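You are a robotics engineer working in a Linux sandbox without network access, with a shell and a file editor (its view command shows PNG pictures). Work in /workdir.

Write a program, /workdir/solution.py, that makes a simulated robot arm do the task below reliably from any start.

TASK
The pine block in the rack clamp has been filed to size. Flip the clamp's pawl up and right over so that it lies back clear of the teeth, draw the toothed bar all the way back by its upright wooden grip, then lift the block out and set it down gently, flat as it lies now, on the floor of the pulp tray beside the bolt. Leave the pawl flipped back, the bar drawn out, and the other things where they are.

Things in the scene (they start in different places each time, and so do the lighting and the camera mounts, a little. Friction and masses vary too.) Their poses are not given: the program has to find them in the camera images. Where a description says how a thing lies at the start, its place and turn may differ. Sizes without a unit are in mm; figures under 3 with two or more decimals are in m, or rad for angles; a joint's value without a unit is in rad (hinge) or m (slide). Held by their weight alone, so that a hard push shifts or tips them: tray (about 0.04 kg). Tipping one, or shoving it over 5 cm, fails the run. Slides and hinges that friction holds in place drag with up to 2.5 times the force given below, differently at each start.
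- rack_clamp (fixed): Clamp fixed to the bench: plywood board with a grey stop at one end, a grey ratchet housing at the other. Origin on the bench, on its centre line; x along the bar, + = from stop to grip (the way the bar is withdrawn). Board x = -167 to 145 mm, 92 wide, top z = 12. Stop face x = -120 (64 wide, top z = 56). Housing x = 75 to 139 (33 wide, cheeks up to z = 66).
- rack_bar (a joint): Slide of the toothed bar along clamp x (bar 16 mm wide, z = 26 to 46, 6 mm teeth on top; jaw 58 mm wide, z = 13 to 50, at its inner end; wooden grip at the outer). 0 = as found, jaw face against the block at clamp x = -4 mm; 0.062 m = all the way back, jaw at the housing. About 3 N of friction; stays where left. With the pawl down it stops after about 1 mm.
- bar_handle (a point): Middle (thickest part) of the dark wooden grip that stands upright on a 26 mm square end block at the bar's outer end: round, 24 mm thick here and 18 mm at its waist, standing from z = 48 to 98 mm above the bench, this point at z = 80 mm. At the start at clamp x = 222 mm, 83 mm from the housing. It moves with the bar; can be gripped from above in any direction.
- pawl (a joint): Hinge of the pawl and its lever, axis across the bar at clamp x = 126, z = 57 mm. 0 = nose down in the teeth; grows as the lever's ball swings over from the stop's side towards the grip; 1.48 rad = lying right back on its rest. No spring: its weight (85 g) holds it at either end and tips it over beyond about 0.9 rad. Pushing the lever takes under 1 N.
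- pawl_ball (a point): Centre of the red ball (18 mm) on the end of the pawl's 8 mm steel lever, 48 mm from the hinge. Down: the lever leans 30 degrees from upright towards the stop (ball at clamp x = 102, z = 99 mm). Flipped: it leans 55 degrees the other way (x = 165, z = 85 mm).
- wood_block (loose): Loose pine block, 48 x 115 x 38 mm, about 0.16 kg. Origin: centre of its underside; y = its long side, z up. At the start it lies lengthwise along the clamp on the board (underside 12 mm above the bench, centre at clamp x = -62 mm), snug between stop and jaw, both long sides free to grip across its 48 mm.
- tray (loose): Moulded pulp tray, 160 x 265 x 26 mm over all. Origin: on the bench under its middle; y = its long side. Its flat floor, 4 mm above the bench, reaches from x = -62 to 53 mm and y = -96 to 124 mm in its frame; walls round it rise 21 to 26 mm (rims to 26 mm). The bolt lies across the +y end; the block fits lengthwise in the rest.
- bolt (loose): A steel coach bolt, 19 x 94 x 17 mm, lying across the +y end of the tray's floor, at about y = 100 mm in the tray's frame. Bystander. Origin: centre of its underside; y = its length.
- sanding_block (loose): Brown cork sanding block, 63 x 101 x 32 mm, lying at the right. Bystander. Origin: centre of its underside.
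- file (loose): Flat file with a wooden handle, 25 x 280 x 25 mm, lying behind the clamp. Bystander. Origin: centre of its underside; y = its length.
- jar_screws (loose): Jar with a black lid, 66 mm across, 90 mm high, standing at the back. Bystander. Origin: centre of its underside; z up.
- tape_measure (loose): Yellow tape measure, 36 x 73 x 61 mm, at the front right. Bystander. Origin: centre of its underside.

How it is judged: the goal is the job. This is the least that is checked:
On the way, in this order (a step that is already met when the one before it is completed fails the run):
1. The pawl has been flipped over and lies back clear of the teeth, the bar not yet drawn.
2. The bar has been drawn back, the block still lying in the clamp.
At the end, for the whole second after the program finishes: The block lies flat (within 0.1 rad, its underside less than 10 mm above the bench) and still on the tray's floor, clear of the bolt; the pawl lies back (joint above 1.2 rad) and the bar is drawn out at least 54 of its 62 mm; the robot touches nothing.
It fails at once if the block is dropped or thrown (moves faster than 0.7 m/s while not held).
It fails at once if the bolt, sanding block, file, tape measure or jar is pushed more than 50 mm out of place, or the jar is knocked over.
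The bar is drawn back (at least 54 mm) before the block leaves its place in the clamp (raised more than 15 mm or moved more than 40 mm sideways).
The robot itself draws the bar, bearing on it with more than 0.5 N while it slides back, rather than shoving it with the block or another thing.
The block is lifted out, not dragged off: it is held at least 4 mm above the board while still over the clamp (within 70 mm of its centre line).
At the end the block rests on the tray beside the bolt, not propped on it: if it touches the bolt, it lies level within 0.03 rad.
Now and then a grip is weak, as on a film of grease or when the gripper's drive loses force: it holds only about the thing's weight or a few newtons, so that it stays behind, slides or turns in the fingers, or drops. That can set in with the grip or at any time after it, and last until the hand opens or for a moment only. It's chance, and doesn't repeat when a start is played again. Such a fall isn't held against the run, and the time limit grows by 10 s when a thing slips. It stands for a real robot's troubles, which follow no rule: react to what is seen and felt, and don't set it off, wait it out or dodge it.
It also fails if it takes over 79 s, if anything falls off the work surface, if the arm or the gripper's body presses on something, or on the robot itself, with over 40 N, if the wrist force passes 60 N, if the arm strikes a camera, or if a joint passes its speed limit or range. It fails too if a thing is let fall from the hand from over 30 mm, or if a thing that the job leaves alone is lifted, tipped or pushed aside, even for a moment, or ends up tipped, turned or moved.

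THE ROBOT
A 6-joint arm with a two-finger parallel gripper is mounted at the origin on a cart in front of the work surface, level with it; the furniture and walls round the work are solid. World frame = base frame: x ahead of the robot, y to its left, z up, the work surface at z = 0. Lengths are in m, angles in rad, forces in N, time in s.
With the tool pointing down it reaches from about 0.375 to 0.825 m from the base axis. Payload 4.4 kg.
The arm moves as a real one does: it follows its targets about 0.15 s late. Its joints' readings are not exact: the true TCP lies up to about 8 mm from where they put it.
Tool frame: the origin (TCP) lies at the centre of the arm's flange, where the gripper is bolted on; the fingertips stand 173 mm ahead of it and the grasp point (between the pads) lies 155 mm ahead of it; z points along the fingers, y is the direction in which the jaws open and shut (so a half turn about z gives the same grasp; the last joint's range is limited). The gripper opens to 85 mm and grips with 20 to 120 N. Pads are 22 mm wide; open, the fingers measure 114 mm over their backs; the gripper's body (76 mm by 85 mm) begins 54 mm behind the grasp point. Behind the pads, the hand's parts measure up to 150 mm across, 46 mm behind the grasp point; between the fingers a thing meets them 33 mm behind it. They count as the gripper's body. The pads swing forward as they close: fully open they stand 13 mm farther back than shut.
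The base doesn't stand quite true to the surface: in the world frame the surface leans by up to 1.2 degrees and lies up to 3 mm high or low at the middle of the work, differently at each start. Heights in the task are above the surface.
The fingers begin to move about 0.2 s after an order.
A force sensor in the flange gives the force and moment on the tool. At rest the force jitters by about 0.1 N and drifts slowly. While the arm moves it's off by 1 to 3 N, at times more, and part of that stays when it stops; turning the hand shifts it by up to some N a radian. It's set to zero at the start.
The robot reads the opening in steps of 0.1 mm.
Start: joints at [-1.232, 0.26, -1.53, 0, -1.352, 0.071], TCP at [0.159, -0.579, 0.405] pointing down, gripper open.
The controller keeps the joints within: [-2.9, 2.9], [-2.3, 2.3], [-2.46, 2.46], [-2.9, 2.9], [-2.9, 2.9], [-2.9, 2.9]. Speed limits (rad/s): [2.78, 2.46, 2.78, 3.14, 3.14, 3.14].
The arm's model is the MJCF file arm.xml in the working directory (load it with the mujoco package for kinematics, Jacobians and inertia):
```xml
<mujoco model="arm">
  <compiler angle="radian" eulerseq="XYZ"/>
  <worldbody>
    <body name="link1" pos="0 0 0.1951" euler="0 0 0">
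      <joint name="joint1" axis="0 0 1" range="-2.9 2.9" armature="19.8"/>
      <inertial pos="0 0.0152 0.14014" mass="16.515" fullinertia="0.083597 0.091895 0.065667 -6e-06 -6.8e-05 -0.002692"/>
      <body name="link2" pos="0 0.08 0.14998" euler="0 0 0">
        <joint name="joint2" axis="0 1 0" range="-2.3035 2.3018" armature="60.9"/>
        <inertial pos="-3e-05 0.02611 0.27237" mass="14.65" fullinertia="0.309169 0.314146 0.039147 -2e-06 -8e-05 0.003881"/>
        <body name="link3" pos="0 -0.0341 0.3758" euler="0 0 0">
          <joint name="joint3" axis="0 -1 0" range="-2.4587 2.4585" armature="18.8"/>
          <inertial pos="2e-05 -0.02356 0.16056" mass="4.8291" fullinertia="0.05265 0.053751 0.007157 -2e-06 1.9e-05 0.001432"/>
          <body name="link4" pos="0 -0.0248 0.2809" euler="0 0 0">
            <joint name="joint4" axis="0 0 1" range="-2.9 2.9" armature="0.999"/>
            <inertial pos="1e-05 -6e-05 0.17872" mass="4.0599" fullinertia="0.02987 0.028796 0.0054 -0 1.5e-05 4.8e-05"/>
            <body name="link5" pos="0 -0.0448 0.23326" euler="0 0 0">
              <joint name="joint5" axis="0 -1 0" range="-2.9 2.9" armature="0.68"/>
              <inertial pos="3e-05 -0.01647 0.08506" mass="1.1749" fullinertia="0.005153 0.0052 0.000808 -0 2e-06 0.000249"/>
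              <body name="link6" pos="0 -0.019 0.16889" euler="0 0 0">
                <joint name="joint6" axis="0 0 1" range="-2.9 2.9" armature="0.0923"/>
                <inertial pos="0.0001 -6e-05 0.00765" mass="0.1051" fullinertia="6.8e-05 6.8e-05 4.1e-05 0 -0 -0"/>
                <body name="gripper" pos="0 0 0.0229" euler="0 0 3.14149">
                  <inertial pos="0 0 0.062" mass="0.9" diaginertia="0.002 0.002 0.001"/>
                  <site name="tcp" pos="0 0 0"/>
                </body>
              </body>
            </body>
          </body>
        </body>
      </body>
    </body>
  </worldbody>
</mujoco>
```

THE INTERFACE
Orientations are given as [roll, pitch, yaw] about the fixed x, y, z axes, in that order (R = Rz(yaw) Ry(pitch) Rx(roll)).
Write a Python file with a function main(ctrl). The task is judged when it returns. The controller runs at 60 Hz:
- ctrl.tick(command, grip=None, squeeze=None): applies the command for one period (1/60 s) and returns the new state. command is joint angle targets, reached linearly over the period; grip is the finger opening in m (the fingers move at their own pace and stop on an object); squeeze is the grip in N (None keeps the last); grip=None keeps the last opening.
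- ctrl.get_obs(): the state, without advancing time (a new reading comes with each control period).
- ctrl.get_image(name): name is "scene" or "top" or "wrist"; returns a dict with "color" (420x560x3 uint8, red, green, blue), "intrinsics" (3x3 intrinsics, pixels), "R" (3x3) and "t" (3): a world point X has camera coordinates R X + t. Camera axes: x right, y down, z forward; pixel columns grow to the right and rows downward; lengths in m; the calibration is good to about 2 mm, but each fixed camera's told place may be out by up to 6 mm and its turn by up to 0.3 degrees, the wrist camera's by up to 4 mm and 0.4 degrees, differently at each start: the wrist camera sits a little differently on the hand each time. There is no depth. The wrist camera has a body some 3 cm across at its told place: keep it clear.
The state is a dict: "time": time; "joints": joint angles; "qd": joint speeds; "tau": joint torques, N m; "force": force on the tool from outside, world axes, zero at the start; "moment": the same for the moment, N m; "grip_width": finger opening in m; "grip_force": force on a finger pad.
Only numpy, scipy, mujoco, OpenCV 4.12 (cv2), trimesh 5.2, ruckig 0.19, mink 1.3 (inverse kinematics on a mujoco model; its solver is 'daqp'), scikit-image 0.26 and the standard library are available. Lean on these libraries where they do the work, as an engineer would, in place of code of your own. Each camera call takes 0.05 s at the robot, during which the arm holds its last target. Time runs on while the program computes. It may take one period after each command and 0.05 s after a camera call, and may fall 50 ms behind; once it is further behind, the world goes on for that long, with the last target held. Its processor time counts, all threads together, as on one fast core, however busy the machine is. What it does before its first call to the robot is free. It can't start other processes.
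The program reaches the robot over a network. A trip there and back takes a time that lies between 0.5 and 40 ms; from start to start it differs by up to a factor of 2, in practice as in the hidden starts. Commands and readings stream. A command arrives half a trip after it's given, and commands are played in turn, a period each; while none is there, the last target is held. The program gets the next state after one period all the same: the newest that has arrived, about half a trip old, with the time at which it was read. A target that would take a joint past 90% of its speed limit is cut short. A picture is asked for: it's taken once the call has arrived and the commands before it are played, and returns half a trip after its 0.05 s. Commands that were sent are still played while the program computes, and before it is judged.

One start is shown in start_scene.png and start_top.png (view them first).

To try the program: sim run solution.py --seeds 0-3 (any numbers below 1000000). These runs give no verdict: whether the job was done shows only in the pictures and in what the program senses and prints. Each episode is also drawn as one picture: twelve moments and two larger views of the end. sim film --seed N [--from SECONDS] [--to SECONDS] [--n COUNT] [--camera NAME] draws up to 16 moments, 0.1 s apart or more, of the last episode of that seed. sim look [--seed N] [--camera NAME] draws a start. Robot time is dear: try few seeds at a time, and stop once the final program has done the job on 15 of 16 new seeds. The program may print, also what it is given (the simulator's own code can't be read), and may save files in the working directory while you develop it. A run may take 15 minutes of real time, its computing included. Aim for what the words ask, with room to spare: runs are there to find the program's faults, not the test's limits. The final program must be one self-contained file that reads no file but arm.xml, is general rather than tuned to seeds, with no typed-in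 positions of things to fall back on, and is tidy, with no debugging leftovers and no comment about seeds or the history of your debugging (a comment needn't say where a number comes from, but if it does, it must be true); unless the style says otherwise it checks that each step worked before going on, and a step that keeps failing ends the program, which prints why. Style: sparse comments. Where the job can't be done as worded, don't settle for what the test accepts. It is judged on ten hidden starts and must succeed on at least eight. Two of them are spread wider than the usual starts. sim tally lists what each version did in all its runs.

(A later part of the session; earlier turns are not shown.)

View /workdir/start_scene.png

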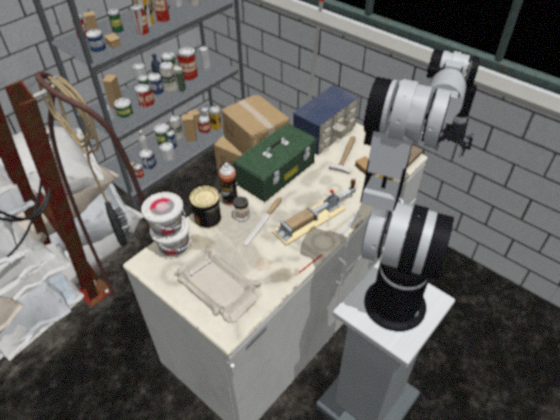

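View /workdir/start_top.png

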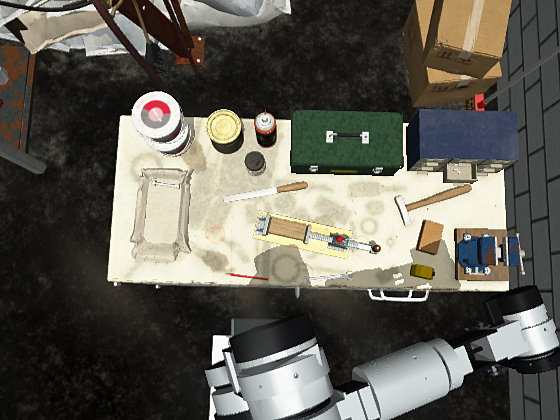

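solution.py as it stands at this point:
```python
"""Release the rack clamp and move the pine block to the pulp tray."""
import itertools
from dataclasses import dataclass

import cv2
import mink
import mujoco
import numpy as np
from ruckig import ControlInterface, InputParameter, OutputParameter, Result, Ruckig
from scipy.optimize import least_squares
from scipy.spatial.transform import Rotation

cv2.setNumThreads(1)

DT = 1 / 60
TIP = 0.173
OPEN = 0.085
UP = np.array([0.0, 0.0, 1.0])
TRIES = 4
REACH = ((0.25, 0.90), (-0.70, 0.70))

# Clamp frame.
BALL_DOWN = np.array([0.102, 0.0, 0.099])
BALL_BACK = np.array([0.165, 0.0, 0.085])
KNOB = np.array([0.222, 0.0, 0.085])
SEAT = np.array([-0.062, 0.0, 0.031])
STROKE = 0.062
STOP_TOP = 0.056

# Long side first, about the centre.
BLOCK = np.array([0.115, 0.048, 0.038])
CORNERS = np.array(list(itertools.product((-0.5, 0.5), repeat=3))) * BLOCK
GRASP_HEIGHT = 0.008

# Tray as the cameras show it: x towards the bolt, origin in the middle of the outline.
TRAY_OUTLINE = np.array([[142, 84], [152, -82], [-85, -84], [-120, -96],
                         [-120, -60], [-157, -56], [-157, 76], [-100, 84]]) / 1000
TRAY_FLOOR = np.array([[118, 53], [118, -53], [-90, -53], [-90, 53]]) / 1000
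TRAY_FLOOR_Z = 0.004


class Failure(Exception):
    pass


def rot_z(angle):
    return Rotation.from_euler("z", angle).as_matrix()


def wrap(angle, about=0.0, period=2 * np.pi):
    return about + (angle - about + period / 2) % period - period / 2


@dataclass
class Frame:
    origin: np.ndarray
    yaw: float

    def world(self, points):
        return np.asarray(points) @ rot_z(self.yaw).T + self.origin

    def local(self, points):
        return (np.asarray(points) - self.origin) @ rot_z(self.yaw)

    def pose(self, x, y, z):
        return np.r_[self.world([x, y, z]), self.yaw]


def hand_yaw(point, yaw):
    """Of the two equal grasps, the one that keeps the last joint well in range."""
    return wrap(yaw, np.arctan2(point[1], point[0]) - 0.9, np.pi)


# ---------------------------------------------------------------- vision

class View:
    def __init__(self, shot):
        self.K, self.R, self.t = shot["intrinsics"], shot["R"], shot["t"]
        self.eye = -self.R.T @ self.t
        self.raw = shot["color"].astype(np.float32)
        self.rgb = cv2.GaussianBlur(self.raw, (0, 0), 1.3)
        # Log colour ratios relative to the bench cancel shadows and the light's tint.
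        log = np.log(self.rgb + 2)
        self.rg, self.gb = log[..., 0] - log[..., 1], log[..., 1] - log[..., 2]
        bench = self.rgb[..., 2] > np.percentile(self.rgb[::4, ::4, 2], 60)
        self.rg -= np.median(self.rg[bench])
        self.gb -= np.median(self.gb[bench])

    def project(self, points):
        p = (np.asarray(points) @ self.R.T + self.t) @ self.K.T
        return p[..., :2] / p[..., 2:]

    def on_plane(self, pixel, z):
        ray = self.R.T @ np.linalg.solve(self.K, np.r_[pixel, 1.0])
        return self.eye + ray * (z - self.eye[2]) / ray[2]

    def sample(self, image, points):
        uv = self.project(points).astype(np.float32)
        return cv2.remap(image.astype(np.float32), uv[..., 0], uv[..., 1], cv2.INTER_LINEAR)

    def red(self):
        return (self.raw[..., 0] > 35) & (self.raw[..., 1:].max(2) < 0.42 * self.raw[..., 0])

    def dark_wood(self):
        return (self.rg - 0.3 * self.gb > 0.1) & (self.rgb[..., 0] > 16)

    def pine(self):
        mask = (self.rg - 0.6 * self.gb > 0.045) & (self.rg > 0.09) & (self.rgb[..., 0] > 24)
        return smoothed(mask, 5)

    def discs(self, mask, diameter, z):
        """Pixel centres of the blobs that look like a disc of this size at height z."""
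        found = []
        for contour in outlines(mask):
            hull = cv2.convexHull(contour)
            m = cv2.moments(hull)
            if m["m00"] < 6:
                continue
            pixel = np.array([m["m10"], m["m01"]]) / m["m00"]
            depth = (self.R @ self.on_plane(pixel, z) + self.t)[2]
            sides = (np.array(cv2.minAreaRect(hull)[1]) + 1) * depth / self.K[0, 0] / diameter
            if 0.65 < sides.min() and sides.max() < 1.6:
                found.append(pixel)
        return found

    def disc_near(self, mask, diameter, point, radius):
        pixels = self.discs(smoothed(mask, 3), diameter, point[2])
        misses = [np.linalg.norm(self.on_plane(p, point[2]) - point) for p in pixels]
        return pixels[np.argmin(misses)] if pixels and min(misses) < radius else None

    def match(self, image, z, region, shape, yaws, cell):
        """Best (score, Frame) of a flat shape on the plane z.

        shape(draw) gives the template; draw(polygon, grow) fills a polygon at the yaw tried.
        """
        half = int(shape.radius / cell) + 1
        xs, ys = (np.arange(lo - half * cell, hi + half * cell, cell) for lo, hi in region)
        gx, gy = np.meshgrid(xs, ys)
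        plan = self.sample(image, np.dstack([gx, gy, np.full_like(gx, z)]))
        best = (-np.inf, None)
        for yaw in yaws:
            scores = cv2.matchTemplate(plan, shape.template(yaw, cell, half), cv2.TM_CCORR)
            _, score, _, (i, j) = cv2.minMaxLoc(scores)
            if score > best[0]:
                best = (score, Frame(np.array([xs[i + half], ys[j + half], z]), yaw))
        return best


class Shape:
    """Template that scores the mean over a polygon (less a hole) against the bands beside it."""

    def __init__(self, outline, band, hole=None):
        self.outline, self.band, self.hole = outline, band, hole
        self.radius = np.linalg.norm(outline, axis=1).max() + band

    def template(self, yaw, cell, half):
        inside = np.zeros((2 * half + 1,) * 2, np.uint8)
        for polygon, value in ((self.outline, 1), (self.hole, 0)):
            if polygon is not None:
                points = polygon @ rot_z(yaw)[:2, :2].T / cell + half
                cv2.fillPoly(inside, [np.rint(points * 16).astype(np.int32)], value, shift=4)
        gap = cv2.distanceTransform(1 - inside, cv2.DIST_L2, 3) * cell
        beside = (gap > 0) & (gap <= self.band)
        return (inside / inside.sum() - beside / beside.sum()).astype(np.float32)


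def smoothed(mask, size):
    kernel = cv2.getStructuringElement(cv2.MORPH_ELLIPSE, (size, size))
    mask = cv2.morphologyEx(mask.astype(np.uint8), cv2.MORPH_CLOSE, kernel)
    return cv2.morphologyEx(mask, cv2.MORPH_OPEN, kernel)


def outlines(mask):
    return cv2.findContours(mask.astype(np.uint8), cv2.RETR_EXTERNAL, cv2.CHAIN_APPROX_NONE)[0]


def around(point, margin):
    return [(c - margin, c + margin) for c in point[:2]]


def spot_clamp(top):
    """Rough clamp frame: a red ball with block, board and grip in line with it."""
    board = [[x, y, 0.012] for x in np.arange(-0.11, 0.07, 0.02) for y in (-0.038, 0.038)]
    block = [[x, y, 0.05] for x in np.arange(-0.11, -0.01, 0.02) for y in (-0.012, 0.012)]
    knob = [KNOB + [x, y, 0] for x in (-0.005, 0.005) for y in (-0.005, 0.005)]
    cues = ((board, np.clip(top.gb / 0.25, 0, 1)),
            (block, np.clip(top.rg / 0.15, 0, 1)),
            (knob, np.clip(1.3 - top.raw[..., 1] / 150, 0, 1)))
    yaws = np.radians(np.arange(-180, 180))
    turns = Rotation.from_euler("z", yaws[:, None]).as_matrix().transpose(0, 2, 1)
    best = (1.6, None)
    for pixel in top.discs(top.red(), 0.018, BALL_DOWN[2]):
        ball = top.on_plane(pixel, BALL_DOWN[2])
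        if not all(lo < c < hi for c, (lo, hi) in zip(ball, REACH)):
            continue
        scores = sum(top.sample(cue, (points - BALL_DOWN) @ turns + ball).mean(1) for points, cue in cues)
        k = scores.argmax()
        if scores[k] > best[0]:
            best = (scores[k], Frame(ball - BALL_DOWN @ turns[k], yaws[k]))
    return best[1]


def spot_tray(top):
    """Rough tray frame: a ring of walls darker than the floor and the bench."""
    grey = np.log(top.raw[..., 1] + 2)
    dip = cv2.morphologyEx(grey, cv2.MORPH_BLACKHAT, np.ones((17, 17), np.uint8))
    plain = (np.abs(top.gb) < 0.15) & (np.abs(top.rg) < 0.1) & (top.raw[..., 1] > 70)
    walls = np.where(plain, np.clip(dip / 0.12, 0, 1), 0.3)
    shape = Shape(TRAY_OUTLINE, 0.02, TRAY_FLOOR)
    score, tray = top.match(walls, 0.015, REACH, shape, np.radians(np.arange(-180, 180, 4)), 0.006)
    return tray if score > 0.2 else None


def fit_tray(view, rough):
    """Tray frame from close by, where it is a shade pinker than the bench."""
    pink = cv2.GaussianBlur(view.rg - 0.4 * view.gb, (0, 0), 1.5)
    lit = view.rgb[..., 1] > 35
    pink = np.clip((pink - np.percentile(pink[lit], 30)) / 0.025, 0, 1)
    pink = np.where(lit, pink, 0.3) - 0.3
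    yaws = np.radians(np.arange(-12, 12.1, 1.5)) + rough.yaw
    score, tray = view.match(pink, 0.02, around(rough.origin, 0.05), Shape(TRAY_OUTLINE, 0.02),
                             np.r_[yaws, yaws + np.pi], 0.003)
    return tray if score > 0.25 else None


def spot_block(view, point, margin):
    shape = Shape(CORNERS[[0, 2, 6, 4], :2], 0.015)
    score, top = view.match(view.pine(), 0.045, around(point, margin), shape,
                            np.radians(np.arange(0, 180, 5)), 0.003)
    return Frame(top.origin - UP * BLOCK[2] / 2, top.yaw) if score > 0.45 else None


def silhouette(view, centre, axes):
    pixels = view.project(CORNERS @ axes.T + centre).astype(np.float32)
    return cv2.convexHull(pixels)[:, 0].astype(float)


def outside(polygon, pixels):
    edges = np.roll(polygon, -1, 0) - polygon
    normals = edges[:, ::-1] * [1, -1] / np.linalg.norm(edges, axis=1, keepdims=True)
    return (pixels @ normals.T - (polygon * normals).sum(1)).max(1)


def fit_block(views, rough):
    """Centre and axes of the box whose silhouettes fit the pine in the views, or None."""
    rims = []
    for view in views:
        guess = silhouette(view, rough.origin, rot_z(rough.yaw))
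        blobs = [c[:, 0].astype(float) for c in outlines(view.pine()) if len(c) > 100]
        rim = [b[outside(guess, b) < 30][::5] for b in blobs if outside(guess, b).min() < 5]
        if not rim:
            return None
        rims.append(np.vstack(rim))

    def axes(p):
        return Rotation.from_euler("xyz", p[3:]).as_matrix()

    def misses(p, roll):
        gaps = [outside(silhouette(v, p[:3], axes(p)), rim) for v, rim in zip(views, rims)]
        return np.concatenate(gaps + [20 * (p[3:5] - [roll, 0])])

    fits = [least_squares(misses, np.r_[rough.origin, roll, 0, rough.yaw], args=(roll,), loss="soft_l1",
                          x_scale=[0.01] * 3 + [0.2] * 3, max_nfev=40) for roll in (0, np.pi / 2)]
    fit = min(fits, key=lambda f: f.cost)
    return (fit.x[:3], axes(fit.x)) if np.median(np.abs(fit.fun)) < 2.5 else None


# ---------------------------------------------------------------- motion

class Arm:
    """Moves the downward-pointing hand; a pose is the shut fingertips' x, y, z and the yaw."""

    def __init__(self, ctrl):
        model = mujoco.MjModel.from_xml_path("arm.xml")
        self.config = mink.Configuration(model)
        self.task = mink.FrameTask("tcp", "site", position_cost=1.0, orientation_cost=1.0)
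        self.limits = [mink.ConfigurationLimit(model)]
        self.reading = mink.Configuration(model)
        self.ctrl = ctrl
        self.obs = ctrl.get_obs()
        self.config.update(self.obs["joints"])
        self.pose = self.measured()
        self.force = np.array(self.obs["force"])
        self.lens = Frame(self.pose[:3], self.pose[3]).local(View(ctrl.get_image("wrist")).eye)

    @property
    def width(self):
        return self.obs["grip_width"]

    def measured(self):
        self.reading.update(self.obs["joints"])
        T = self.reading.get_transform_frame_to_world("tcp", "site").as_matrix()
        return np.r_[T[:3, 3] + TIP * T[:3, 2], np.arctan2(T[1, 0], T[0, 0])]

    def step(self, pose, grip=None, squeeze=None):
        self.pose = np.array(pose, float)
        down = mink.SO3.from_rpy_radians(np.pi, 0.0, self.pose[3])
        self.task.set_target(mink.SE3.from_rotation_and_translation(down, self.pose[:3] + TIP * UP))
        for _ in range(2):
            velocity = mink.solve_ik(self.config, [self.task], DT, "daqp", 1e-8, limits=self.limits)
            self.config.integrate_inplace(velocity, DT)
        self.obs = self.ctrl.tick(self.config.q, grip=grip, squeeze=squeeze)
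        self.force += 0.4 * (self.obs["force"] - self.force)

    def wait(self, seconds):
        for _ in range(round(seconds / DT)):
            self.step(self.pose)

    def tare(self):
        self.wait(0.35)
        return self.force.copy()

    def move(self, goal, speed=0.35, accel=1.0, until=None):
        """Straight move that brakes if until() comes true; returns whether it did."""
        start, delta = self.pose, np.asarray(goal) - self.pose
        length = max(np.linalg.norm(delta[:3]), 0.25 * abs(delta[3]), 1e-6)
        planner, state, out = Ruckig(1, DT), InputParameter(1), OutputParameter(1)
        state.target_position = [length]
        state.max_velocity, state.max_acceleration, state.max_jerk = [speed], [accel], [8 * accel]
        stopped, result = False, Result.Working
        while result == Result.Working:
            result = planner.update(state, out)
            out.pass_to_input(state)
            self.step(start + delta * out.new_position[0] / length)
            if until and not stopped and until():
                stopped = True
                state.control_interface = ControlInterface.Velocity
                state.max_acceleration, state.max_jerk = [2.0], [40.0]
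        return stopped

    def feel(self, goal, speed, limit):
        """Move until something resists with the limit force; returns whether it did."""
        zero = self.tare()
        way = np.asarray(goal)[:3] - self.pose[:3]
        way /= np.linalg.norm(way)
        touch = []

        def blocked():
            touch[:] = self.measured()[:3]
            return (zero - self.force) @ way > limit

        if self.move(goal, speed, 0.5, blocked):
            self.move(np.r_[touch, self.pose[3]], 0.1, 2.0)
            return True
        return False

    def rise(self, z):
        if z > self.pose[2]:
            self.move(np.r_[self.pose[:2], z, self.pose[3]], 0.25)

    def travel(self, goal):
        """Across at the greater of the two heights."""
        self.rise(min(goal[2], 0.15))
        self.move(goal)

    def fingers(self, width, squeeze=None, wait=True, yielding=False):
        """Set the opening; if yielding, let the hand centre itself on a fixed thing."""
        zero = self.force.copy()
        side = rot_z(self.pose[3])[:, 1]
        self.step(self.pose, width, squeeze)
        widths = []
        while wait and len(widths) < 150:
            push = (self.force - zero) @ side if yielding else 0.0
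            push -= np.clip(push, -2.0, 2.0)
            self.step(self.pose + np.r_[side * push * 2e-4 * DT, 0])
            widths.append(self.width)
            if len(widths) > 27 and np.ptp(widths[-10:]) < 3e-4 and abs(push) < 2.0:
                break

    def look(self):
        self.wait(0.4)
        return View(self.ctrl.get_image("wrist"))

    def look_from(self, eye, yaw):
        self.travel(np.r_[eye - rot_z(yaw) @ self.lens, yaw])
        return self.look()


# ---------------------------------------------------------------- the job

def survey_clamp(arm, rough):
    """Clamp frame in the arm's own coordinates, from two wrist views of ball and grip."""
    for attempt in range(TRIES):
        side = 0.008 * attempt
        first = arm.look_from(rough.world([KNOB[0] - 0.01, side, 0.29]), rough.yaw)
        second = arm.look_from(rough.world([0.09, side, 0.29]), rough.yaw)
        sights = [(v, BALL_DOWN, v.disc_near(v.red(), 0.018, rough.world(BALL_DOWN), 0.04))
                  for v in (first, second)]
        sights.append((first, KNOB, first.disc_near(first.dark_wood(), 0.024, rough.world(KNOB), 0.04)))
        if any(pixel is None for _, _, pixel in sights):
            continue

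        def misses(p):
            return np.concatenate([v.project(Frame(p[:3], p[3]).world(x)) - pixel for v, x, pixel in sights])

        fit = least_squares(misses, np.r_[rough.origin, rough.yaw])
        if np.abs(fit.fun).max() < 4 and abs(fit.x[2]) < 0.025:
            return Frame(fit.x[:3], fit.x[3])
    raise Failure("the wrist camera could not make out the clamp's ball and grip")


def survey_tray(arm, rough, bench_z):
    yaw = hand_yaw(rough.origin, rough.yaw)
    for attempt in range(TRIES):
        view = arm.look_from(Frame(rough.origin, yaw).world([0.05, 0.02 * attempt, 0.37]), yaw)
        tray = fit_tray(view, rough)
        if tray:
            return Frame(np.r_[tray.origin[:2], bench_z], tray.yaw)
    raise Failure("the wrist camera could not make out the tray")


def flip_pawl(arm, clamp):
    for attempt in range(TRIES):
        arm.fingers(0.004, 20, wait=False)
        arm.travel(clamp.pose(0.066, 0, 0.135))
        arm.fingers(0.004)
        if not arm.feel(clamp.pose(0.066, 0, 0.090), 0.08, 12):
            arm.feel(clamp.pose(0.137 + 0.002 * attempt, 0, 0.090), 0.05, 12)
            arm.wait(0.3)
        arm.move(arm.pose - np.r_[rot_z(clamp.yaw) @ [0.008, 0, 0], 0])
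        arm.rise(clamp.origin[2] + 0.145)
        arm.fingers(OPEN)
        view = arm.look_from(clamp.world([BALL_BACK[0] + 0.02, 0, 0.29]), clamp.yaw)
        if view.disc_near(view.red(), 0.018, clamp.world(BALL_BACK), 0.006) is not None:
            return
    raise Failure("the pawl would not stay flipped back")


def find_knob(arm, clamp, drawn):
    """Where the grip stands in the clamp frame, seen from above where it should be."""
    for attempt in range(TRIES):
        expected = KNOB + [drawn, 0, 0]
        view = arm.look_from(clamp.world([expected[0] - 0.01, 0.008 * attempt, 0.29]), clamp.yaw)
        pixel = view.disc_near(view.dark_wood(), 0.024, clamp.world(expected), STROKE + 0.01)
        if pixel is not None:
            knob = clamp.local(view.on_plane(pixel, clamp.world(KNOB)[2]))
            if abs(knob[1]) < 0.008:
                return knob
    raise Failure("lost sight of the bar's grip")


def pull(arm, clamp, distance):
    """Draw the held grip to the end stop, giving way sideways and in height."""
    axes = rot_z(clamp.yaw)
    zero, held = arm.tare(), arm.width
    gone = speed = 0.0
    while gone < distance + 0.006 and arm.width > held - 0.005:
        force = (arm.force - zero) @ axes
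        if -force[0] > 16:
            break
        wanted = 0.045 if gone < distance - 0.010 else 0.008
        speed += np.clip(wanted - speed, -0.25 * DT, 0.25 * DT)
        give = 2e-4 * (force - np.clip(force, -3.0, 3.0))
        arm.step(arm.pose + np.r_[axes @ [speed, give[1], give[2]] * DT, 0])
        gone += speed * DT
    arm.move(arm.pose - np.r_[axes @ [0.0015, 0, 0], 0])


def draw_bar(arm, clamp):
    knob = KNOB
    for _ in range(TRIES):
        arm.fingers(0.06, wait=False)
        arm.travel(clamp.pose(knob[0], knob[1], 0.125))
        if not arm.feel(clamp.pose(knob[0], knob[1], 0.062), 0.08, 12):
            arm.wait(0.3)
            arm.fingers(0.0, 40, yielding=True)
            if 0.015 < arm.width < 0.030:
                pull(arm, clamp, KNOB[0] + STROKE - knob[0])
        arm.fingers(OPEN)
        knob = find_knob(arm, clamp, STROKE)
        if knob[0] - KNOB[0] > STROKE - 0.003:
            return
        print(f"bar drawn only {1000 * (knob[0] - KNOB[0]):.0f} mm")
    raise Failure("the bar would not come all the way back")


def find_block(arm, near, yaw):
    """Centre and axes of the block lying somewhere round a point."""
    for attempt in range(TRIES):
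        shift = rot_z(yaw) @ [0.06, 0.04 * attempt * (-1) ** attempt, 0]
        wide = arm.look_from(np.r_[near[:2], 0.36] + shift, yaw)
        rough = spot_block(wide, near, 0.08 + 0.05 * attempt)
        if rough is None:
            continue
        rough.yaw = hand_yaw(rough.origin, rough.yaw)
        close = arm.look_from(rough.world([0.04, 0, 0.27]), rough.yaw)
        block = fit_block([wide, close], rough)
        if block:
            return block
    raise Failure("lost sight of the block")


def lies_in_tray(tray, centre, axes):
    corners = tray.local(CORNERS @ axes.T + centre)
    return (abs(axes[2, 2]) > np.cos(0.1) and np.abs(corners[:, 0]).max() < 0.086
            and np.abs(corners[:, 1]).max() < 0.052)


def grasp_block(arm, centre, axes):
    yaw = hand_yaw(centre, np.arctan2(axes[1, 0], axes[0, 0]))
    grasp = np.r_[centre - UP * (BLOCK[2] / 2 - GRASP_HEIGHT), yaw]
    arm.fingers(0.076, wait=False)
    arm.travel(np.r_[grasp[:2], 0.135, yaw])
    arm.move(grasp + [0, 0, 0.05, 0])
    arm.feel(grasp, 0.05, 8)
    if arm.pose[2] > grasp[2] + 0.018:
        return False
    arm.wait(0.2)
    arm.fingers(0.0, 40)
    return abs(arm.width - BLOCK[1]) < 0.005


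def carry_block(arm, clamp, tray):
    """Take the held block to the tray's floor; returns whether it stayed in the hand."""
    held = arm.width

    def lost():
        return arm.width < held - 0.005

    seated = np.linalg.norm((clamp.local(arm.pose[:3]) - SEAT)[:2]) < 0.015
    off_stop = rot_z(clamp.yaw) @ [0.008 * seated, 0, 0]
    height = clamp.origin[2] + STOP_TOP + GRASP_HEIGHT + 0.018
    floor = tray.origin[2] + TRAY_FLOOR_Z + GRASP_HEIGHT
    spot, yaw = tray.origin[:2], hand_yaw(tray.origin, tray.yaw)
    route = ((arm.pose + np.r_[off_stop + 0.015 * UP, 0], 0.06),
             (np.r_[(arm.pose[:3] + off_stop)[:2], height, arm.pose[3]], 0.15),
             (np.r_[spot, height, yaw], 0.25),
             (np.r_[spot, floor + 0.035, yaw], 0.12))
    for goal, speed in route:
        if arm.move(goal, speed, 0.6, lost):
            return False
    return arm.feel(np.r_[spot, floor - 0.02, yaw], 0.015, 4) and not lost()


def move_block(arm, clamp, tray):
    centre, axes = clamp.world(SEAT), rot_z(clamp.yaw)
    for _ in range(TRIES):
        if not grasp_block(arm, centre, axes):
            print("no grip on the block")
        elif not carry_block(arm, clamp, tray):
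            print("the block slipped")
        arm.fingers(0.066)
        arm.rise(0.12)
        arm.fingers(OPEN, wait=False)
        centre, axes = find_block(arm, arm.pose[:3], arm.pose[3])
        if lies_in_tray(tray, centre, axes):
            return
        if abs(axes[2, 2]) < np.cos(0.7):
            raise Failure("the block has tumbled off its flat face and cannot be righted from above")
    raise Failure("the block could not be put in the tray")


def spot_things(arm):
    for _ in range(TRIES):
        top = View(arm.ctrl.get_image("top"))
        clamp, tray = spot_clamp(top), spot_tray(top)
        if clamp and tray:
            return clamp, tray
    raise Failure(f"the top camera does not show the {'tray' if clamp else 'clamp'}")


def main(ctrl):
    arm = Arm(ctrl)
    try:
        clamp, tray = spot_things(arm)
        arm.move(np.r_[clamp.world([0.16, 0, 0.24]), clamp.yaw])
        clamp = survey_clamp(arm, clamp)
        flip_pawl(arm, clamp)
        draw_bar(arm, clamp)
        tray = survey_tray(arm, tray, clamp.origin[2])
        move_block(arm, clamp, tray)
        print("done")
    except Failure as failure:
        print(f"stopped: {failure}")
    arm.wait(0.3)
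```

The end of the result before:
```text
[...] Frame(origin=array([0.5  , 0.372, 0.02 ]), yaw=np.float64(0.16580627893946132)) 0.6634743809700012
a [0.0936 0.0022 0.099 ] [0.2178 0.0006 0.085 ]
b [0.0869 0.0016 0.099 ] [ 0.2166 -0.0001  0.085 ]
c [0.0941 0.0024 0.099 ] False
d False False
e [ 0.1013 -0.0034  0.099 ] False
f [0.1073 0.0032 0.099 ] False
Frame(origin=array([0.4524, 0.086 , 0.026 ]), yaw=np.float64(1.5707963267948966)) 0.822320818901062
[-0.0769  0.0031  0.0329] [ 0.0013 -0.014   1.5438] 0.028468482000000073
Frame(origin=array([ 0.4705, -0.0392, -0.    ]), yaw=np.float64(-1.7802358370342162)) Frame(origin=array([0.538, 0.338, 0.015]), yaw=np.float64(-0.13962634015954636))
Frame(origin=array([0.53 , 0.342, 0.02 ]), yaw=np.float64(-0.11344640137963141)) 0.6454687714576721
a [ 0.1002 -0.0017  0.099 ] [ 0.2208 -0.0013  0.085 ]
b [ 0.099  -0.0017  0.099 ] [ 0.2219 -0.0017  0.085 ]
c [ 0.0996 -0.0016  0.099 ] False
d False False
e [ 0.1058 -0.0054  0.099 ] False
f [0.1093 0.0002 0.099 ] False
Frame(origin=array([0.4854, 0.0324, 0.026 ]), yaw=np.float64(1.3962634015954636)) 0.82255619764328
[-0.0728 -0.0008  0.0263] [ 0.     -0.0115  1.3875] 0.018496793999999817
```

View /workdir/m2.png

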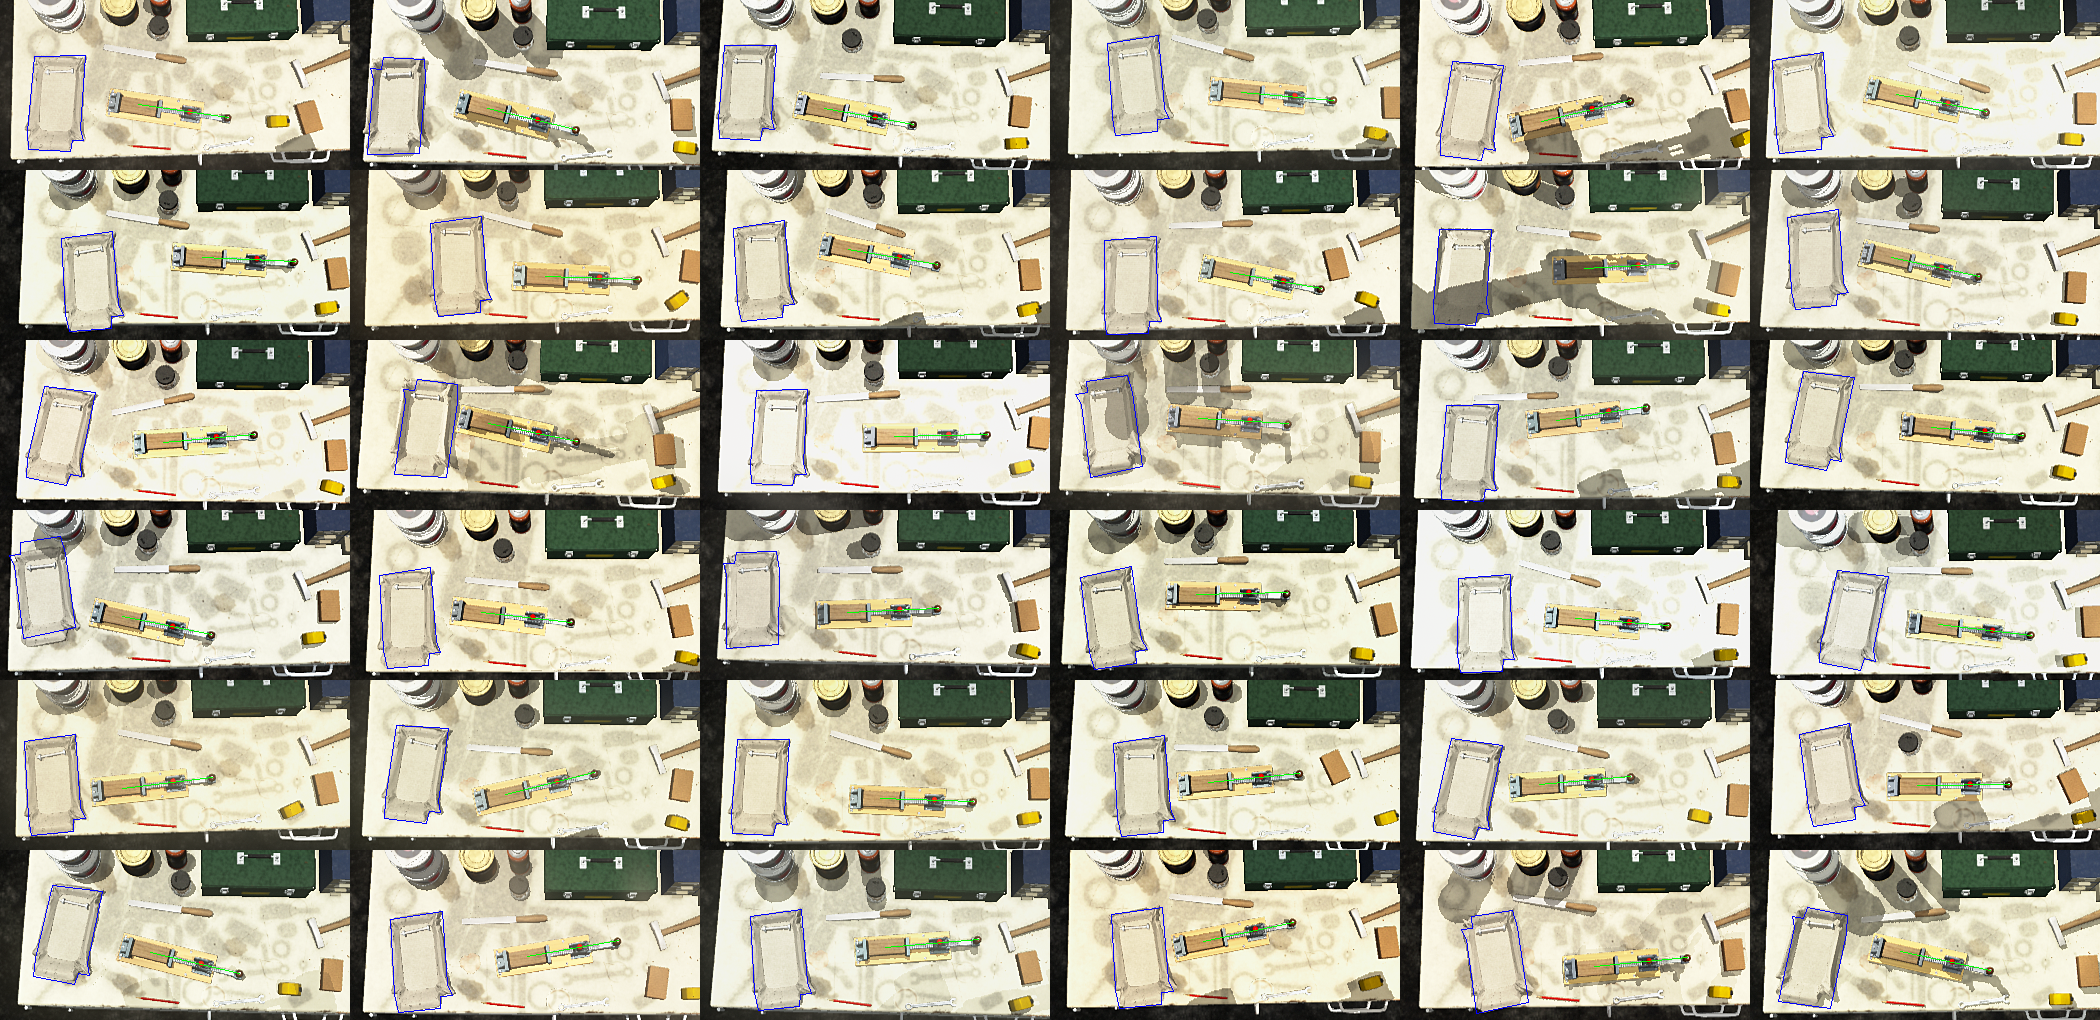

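```bash
cd /workdir; cat > t2.py <<'E'
import pickle,time,glob
from solution import *
np.set_printoptions(precision=4,suppress=True)
T=[]
for s in (4869,4445,4718):
    o=pickle.load(open(f'd/p1_{s}.pkl','rb'))
    v=View(o['top']);c=spot_clamp(v);tr=spot_tray(v)
    V={k:View(o[k]) for k in 'abcef'}
    px={k:v.disc_near(v.red(),.018,c.world(BALL_DOWN),.04) for k,v in V.items()}
    row=[]
    for k,v in V.items():
        u=px[k].round().astype(int);I=o[k]['color'][...,::-1].copy()
        J=cv2.resize(I[u[1]-25:u[1]+25,u[0]-25:u[0]+25],None,fx=6,fy=6,interpolation=0)
        M=cv2.resize(smoothed(v.red(),3)[u[1]-25:u[1]+25,u[0]-25:u[0]+25],None,fx=6,fy=6,interpolation=0)
        cv2.drawContours(J,outlines(M),-1,(0,255,0));row.append(J)
    T.append(np.hstack(row))
    for ks in ('bc','ac','abc','abcef'):
        f=least_squares(lambda p:np.concatenate([V[k].project(p)-px[k] for k in ks]),c.world(BALL_DOWN));print(ks,c.local(f.x),f.fun.round(1))
    def r(p):
        out=[]
        for k in V:
            v=V[k];X=Rotation.from_rotvec(p[6:9]).apply(v.R@p[:3]+v.t+p[3:6]);out.append((v.K@X)[:2]/X[2]-px[k])
        return np.concatenate(out+[p[3:6]/.002*.3,p[6:9]/.004*.3])
    f=least_squares(r,np.r_[c.world(BALL_DOWN),np.zeros(6)]);print('BA',c.local(f.x[:3]),f.x[3:],f.fun.round(1))
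cv2.imwrite('m.png',np.vstack(T))
E
python t2.py
```

View /workdir/m.png

```text
bc [0.1101 0.0086 0.1048] [-0.7  0.1  0.5 -0. ]
ac [0.1101 0.0088 0.1045] [-0.3  0.2  0.2 -0.1]
abc [0.1102 0.0085 0.1049] [-0.1  0.2 -0.7  0.   0.6 -0.1]
abcef [0.1116 0.007  0.1092] [ 1.1  0.3  0.6  2.7  1.9 -1.   2.  -1.   2.5 -1.1]
BA [0.113  0.0066 0.105 ] [-0.0023  0.0024  0.0008  0.0003  0.0008 -0.0054] [-0.1  0.1 -0.2  0.   0.1 -0.2  0.   0.3  0.1 -0.2 -0.3  0.4  0.1  0.
  0.1 -0.4]
bc [0.097  0.0007 0.1095] [-0.4  0.   0.3 -0. ]
ac [0.0953 0.0018 0.1032] [-0.  0.  0. -0.]
abc [0.0972 0.0008 0.1096] [ 0.5  0.5 -0.5 -0.1  0.2 -0.3]
abcef [0.0986 0.0018 0.1109] [-0.7 -0.4 -2.1 -0.3 -1.8 -2.1 -2.3  0.6 -3.8 -0.3]
BA [0.0984 0.0025 0.1102] [ 0.002   0.0014  0.0005  0.003  -0.0021 -0.0041] [ 0.2  0.2 -0.2 -0.  -0.1 -0.3 -0.1  0.3  0.2 -0.1  0.3  0.2  0.1  0.2
 -0.2 -0.3]
bc [ 0.0998 -0.0018  0.0999] [-0.1  0.   0.1 -0. ]
ac [ 0.0986 -0.0011  0.0948] [-0.2  0.1  0.1 -0.1]
abc [ 0.1    -0.0018  0.1   ] [ 0.   0.6 -0.1 -0.1  0.1 -0.3]
abcef [ 0.1035 -0.0016  0.1059] [-0.8 -0.8 -1.3  1.8 -1.7 -3.7 -2.4 -0.5 -4.2 -0.9]
BA [ 0.1043 -0.0007  0.1009] [ 0.0013  0.0042  0.0015  0.0029  0.0001 -0.0002] [ 0.   0.3  0.   0.   0.  -0.4 -0.3  0.1  0.2  0.1  0.2  0.6  0.2  0.2
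  0.  -0. ]
```

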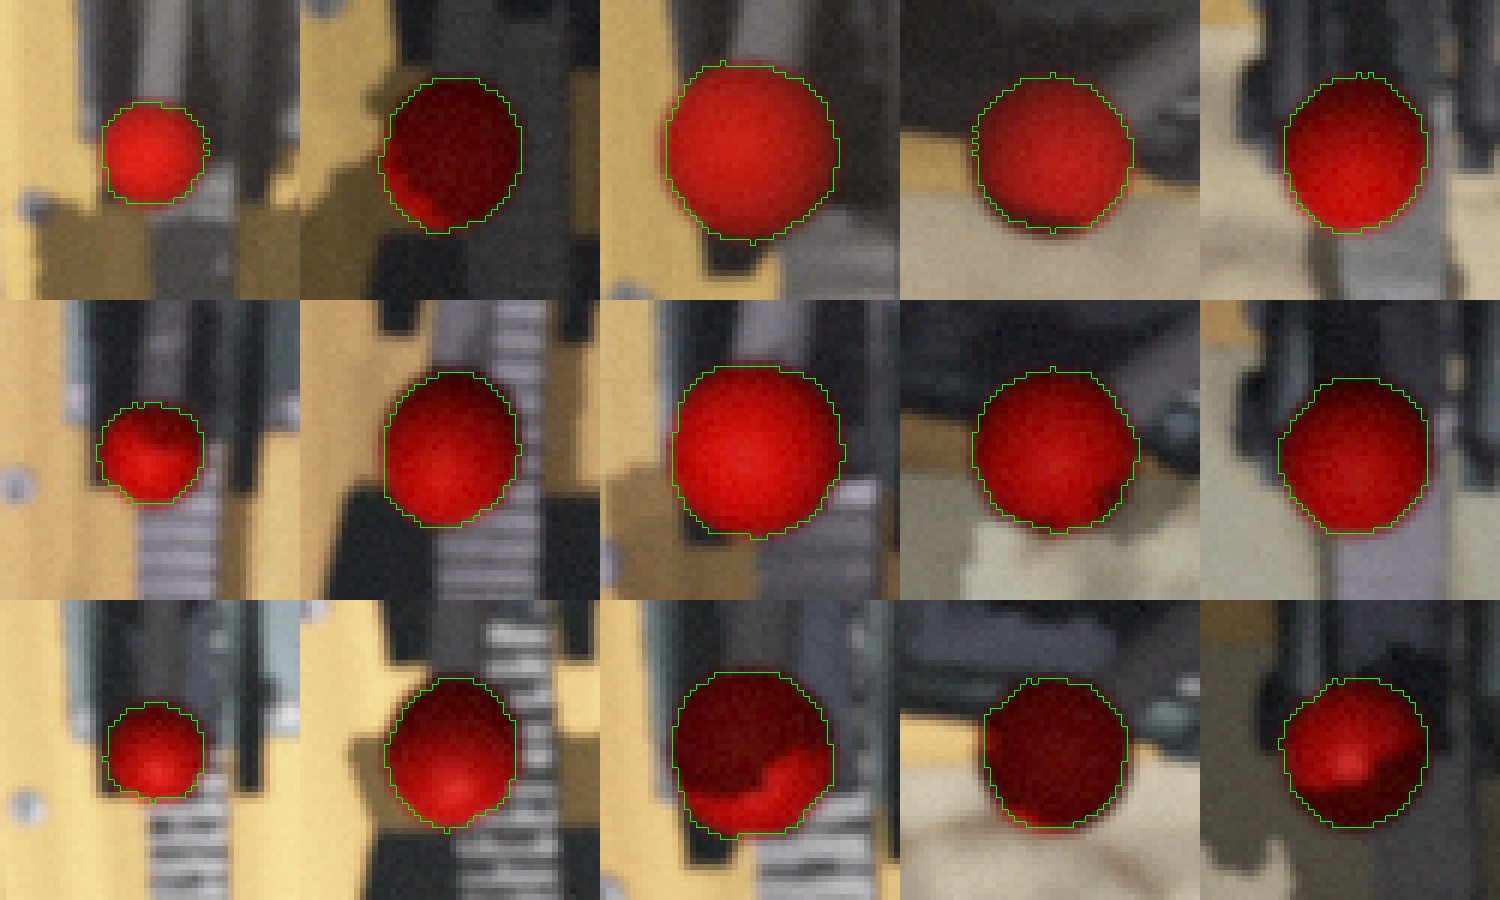

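```bash
cd /workdir; python - <<'E'
s=open('solution.py').read()
s=s.replace('''    """Template that scores the mean over a polygon (less a hole) against the bands beside it."""

    def __init__(self, outline, band, hole=None):
        self.outline, self.band, self.hole = outline, band, hole
''','''    """Template that scores a polygon, less a hole and only so deep, against a band beside it."""

    def __init__(self, outline, band, hole=None, depth=np.inf):
        self.outline, self.band, self.hole, self.depth = outline, band, hole, depth
''')
s=s.replace('''        beside = (gap > 0) & (gap <= self.band)
''','''        beside = (gap > 0) & (gap <= self.band)
        inside &= cv2.distanceTransform(inside, cv2.DIST_L2, 3) * cell <= self.depth
''')
s=s.replace('''    score, tray = view.match(pink, 0.02, around(rough.origin, 0.05), Shape(TRAY_OUTLINE, 0.02),
                             np.r_[yaws, yaws + np.pi], 0.003)''','''    shape = Shape(TRAY_OUTLINE, 0.01, depth=0.01)
    score, tray = view.match(pink, 0.02, around(rough.origin, 0.05), shape, np.r_[yaws, yaws + np.pi], 0.003)''')
s=s.replace('''        """Best (score, Frame) of a flat shape on the plane z.

        shape(draw) gives the template; draw(polygon, grow) fills a polygon at the yaw tried.
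        """''','''        """Best (score, Frame) of a flat shape on the plane z."""''')
open('solution.py','w').write(s)
E
python t_off.py | grep -A0 'Frame.*0.02 '
cat > tail.py <<'E'


# dev recording
import pickle as _pk
np.set_printoptions(precision=4,suppress=True)
class _Rec:
    def __init__(s,c): s.c=c; s.log=[]; s.ims=[]; s.ev=[]; s.t=0
    def tick(s,q,grip=None,squeeze=None):
        o=s.c.tick(q,grip=grip,squeeze=squeeze); s.t=o['time']
        s.log.append(np.r_[o['time'],s.arm.pose,o['force'],o['grip_width'],o['grip_force'],o['joints']]); return o
    def get_obs(s): return s.c.get_obs()
    def get_image(s,n):
        im=s.c.get_image(n); s.ims.append((s.t,n,im)); return im
_main=main
def main(ctrl):
    r=_Rec(ctrl); g=globals()
    oi=Arm.__init__
    def ii(self,c): r.arm=self; oi(self,c)
    Arm.__init__=ii
    def w(n):
        f=g[n]
        def h(*a,**k):
            t=r.t; x=f(*a,**k); r.ev.append((n,t,r.t,len(r.ims),(x.origin,x.yaw) if isinstance(x,Frame) else x if n!='spot_things' else [(y.origin,y.yaw) for y in x]))
            if n=='find_block': y=(x[0],Rotation.from_matrix(x[1]).as_euler('xyz'))
            else: y=r.ev[-1][-1]
            print(f'{t:.1f}-{r.t:.1f}',n,y); return x
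        g[n]=h
    for n in ['spot_things','survey_clamp','flip_pawl','find_knob','pull','survey_tray','grasp_block','carry_block','find_block']: w(n)
    try: _main(r)
    finally:
        r.get_image('wrist')
        k='d/r_%d.pkl'%(int(r.ims[1][2]['color'].sum())%100000); print(k)
        _pk.dump(dict(log=np.array(r.log),ims=r.ims,ev=r.ev),open(k,'wb'))
E
cat solution.py tail.py > dev.py; sim run dev.py --seeds 1-2
```

```text
Frame(origin=array([0.515, 0.273, 0.02 ]), yaw=np.float64(0.02617993877991509)) 0.3980025053024292
--
Frame(origin=array([0.5  , 0.375, 0.02 ]), yaw=np.float64(0.16580627893946132)) 0.4898636043071747
--
Frame(origin=array([0.53 , 0.342, 0.02 ]), yaw=np.float64(-0.13962634015954636)) 0.5106939077377319
seed 1: stopped at 36.18 s: the force at the wrist passed 60 N (36.18 s)
  peaks (forces smoothed over 0.04 s; joint_speed as a share of its limit): {'wrist_N': 60.49, 'joint_speed': 0.25}
  printed:
    0.0-0.0 spot_things [(array([ 0.4881, -0.1007, -0.    ]), np.float64(-1.3439035240356338)), (array([0.502, 0.272, 0.015]), np.float64(-3.141592653589793))]
    2.0-4.5 survey_clamp (array([ 0.4989, -0.107 ,  0.0058]), np.float64(-1.3434477388069794))
    4.5-12.1 flip_pawl None
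    16.3-19.4 pull None
    20.2-22.1 find_knob [ 0.2847 -0.0006  0.085 ]
    22.1-24.8 survey_tray (array([0.512 , 0.273 , 0.0058]), np.float64(0.0))
    24.8-29.3 grasp_block True
seed 2: ran (43.39 s)
  peaks (forces smoothed over 0.04 s; joint_speed as a share of its limit): {'wrist_N': 44.01, 'joint_speed': 0.35}
  printed:
    0.0-0.0 spot_things [(array([ 0.4705, -0.0392, -0.    ]), np.float64(-1.7802358370342162)), (array([0.538, 0.338, 0.015]), np.float64(-0.13962634015954636))]
    1.9-4.5 survey_clamp (array([ 0.468 , -0.0371,  0.0011]), np.float64(-1.7727426766774177))
    4.5-12.3 flip_pawl None
    17.4-20.6 pull None
    21.4-23.3 find_knob [ 0.2849 -0.0002  0.085 ]
    23.3-26.1 survey_tray (array([0.53  , 0.342 , 0.0011]), np.float64(-0.11344640137963141))
    26.1-30.8 grasp_block True
    30.8-37.6 carry_block True
    38.9-41.7 find_block (array([0.5257, 0.3397, 0.0251]), array([-0.0001, -0.    , -0.0845]))
    done
    d/r_28590.pkl
seed 1 drawn, picture: /workdir/pics/film_6_1.png
seed 2 drawn, picture: /workdir/pics/film_6_2.png
2 run
```

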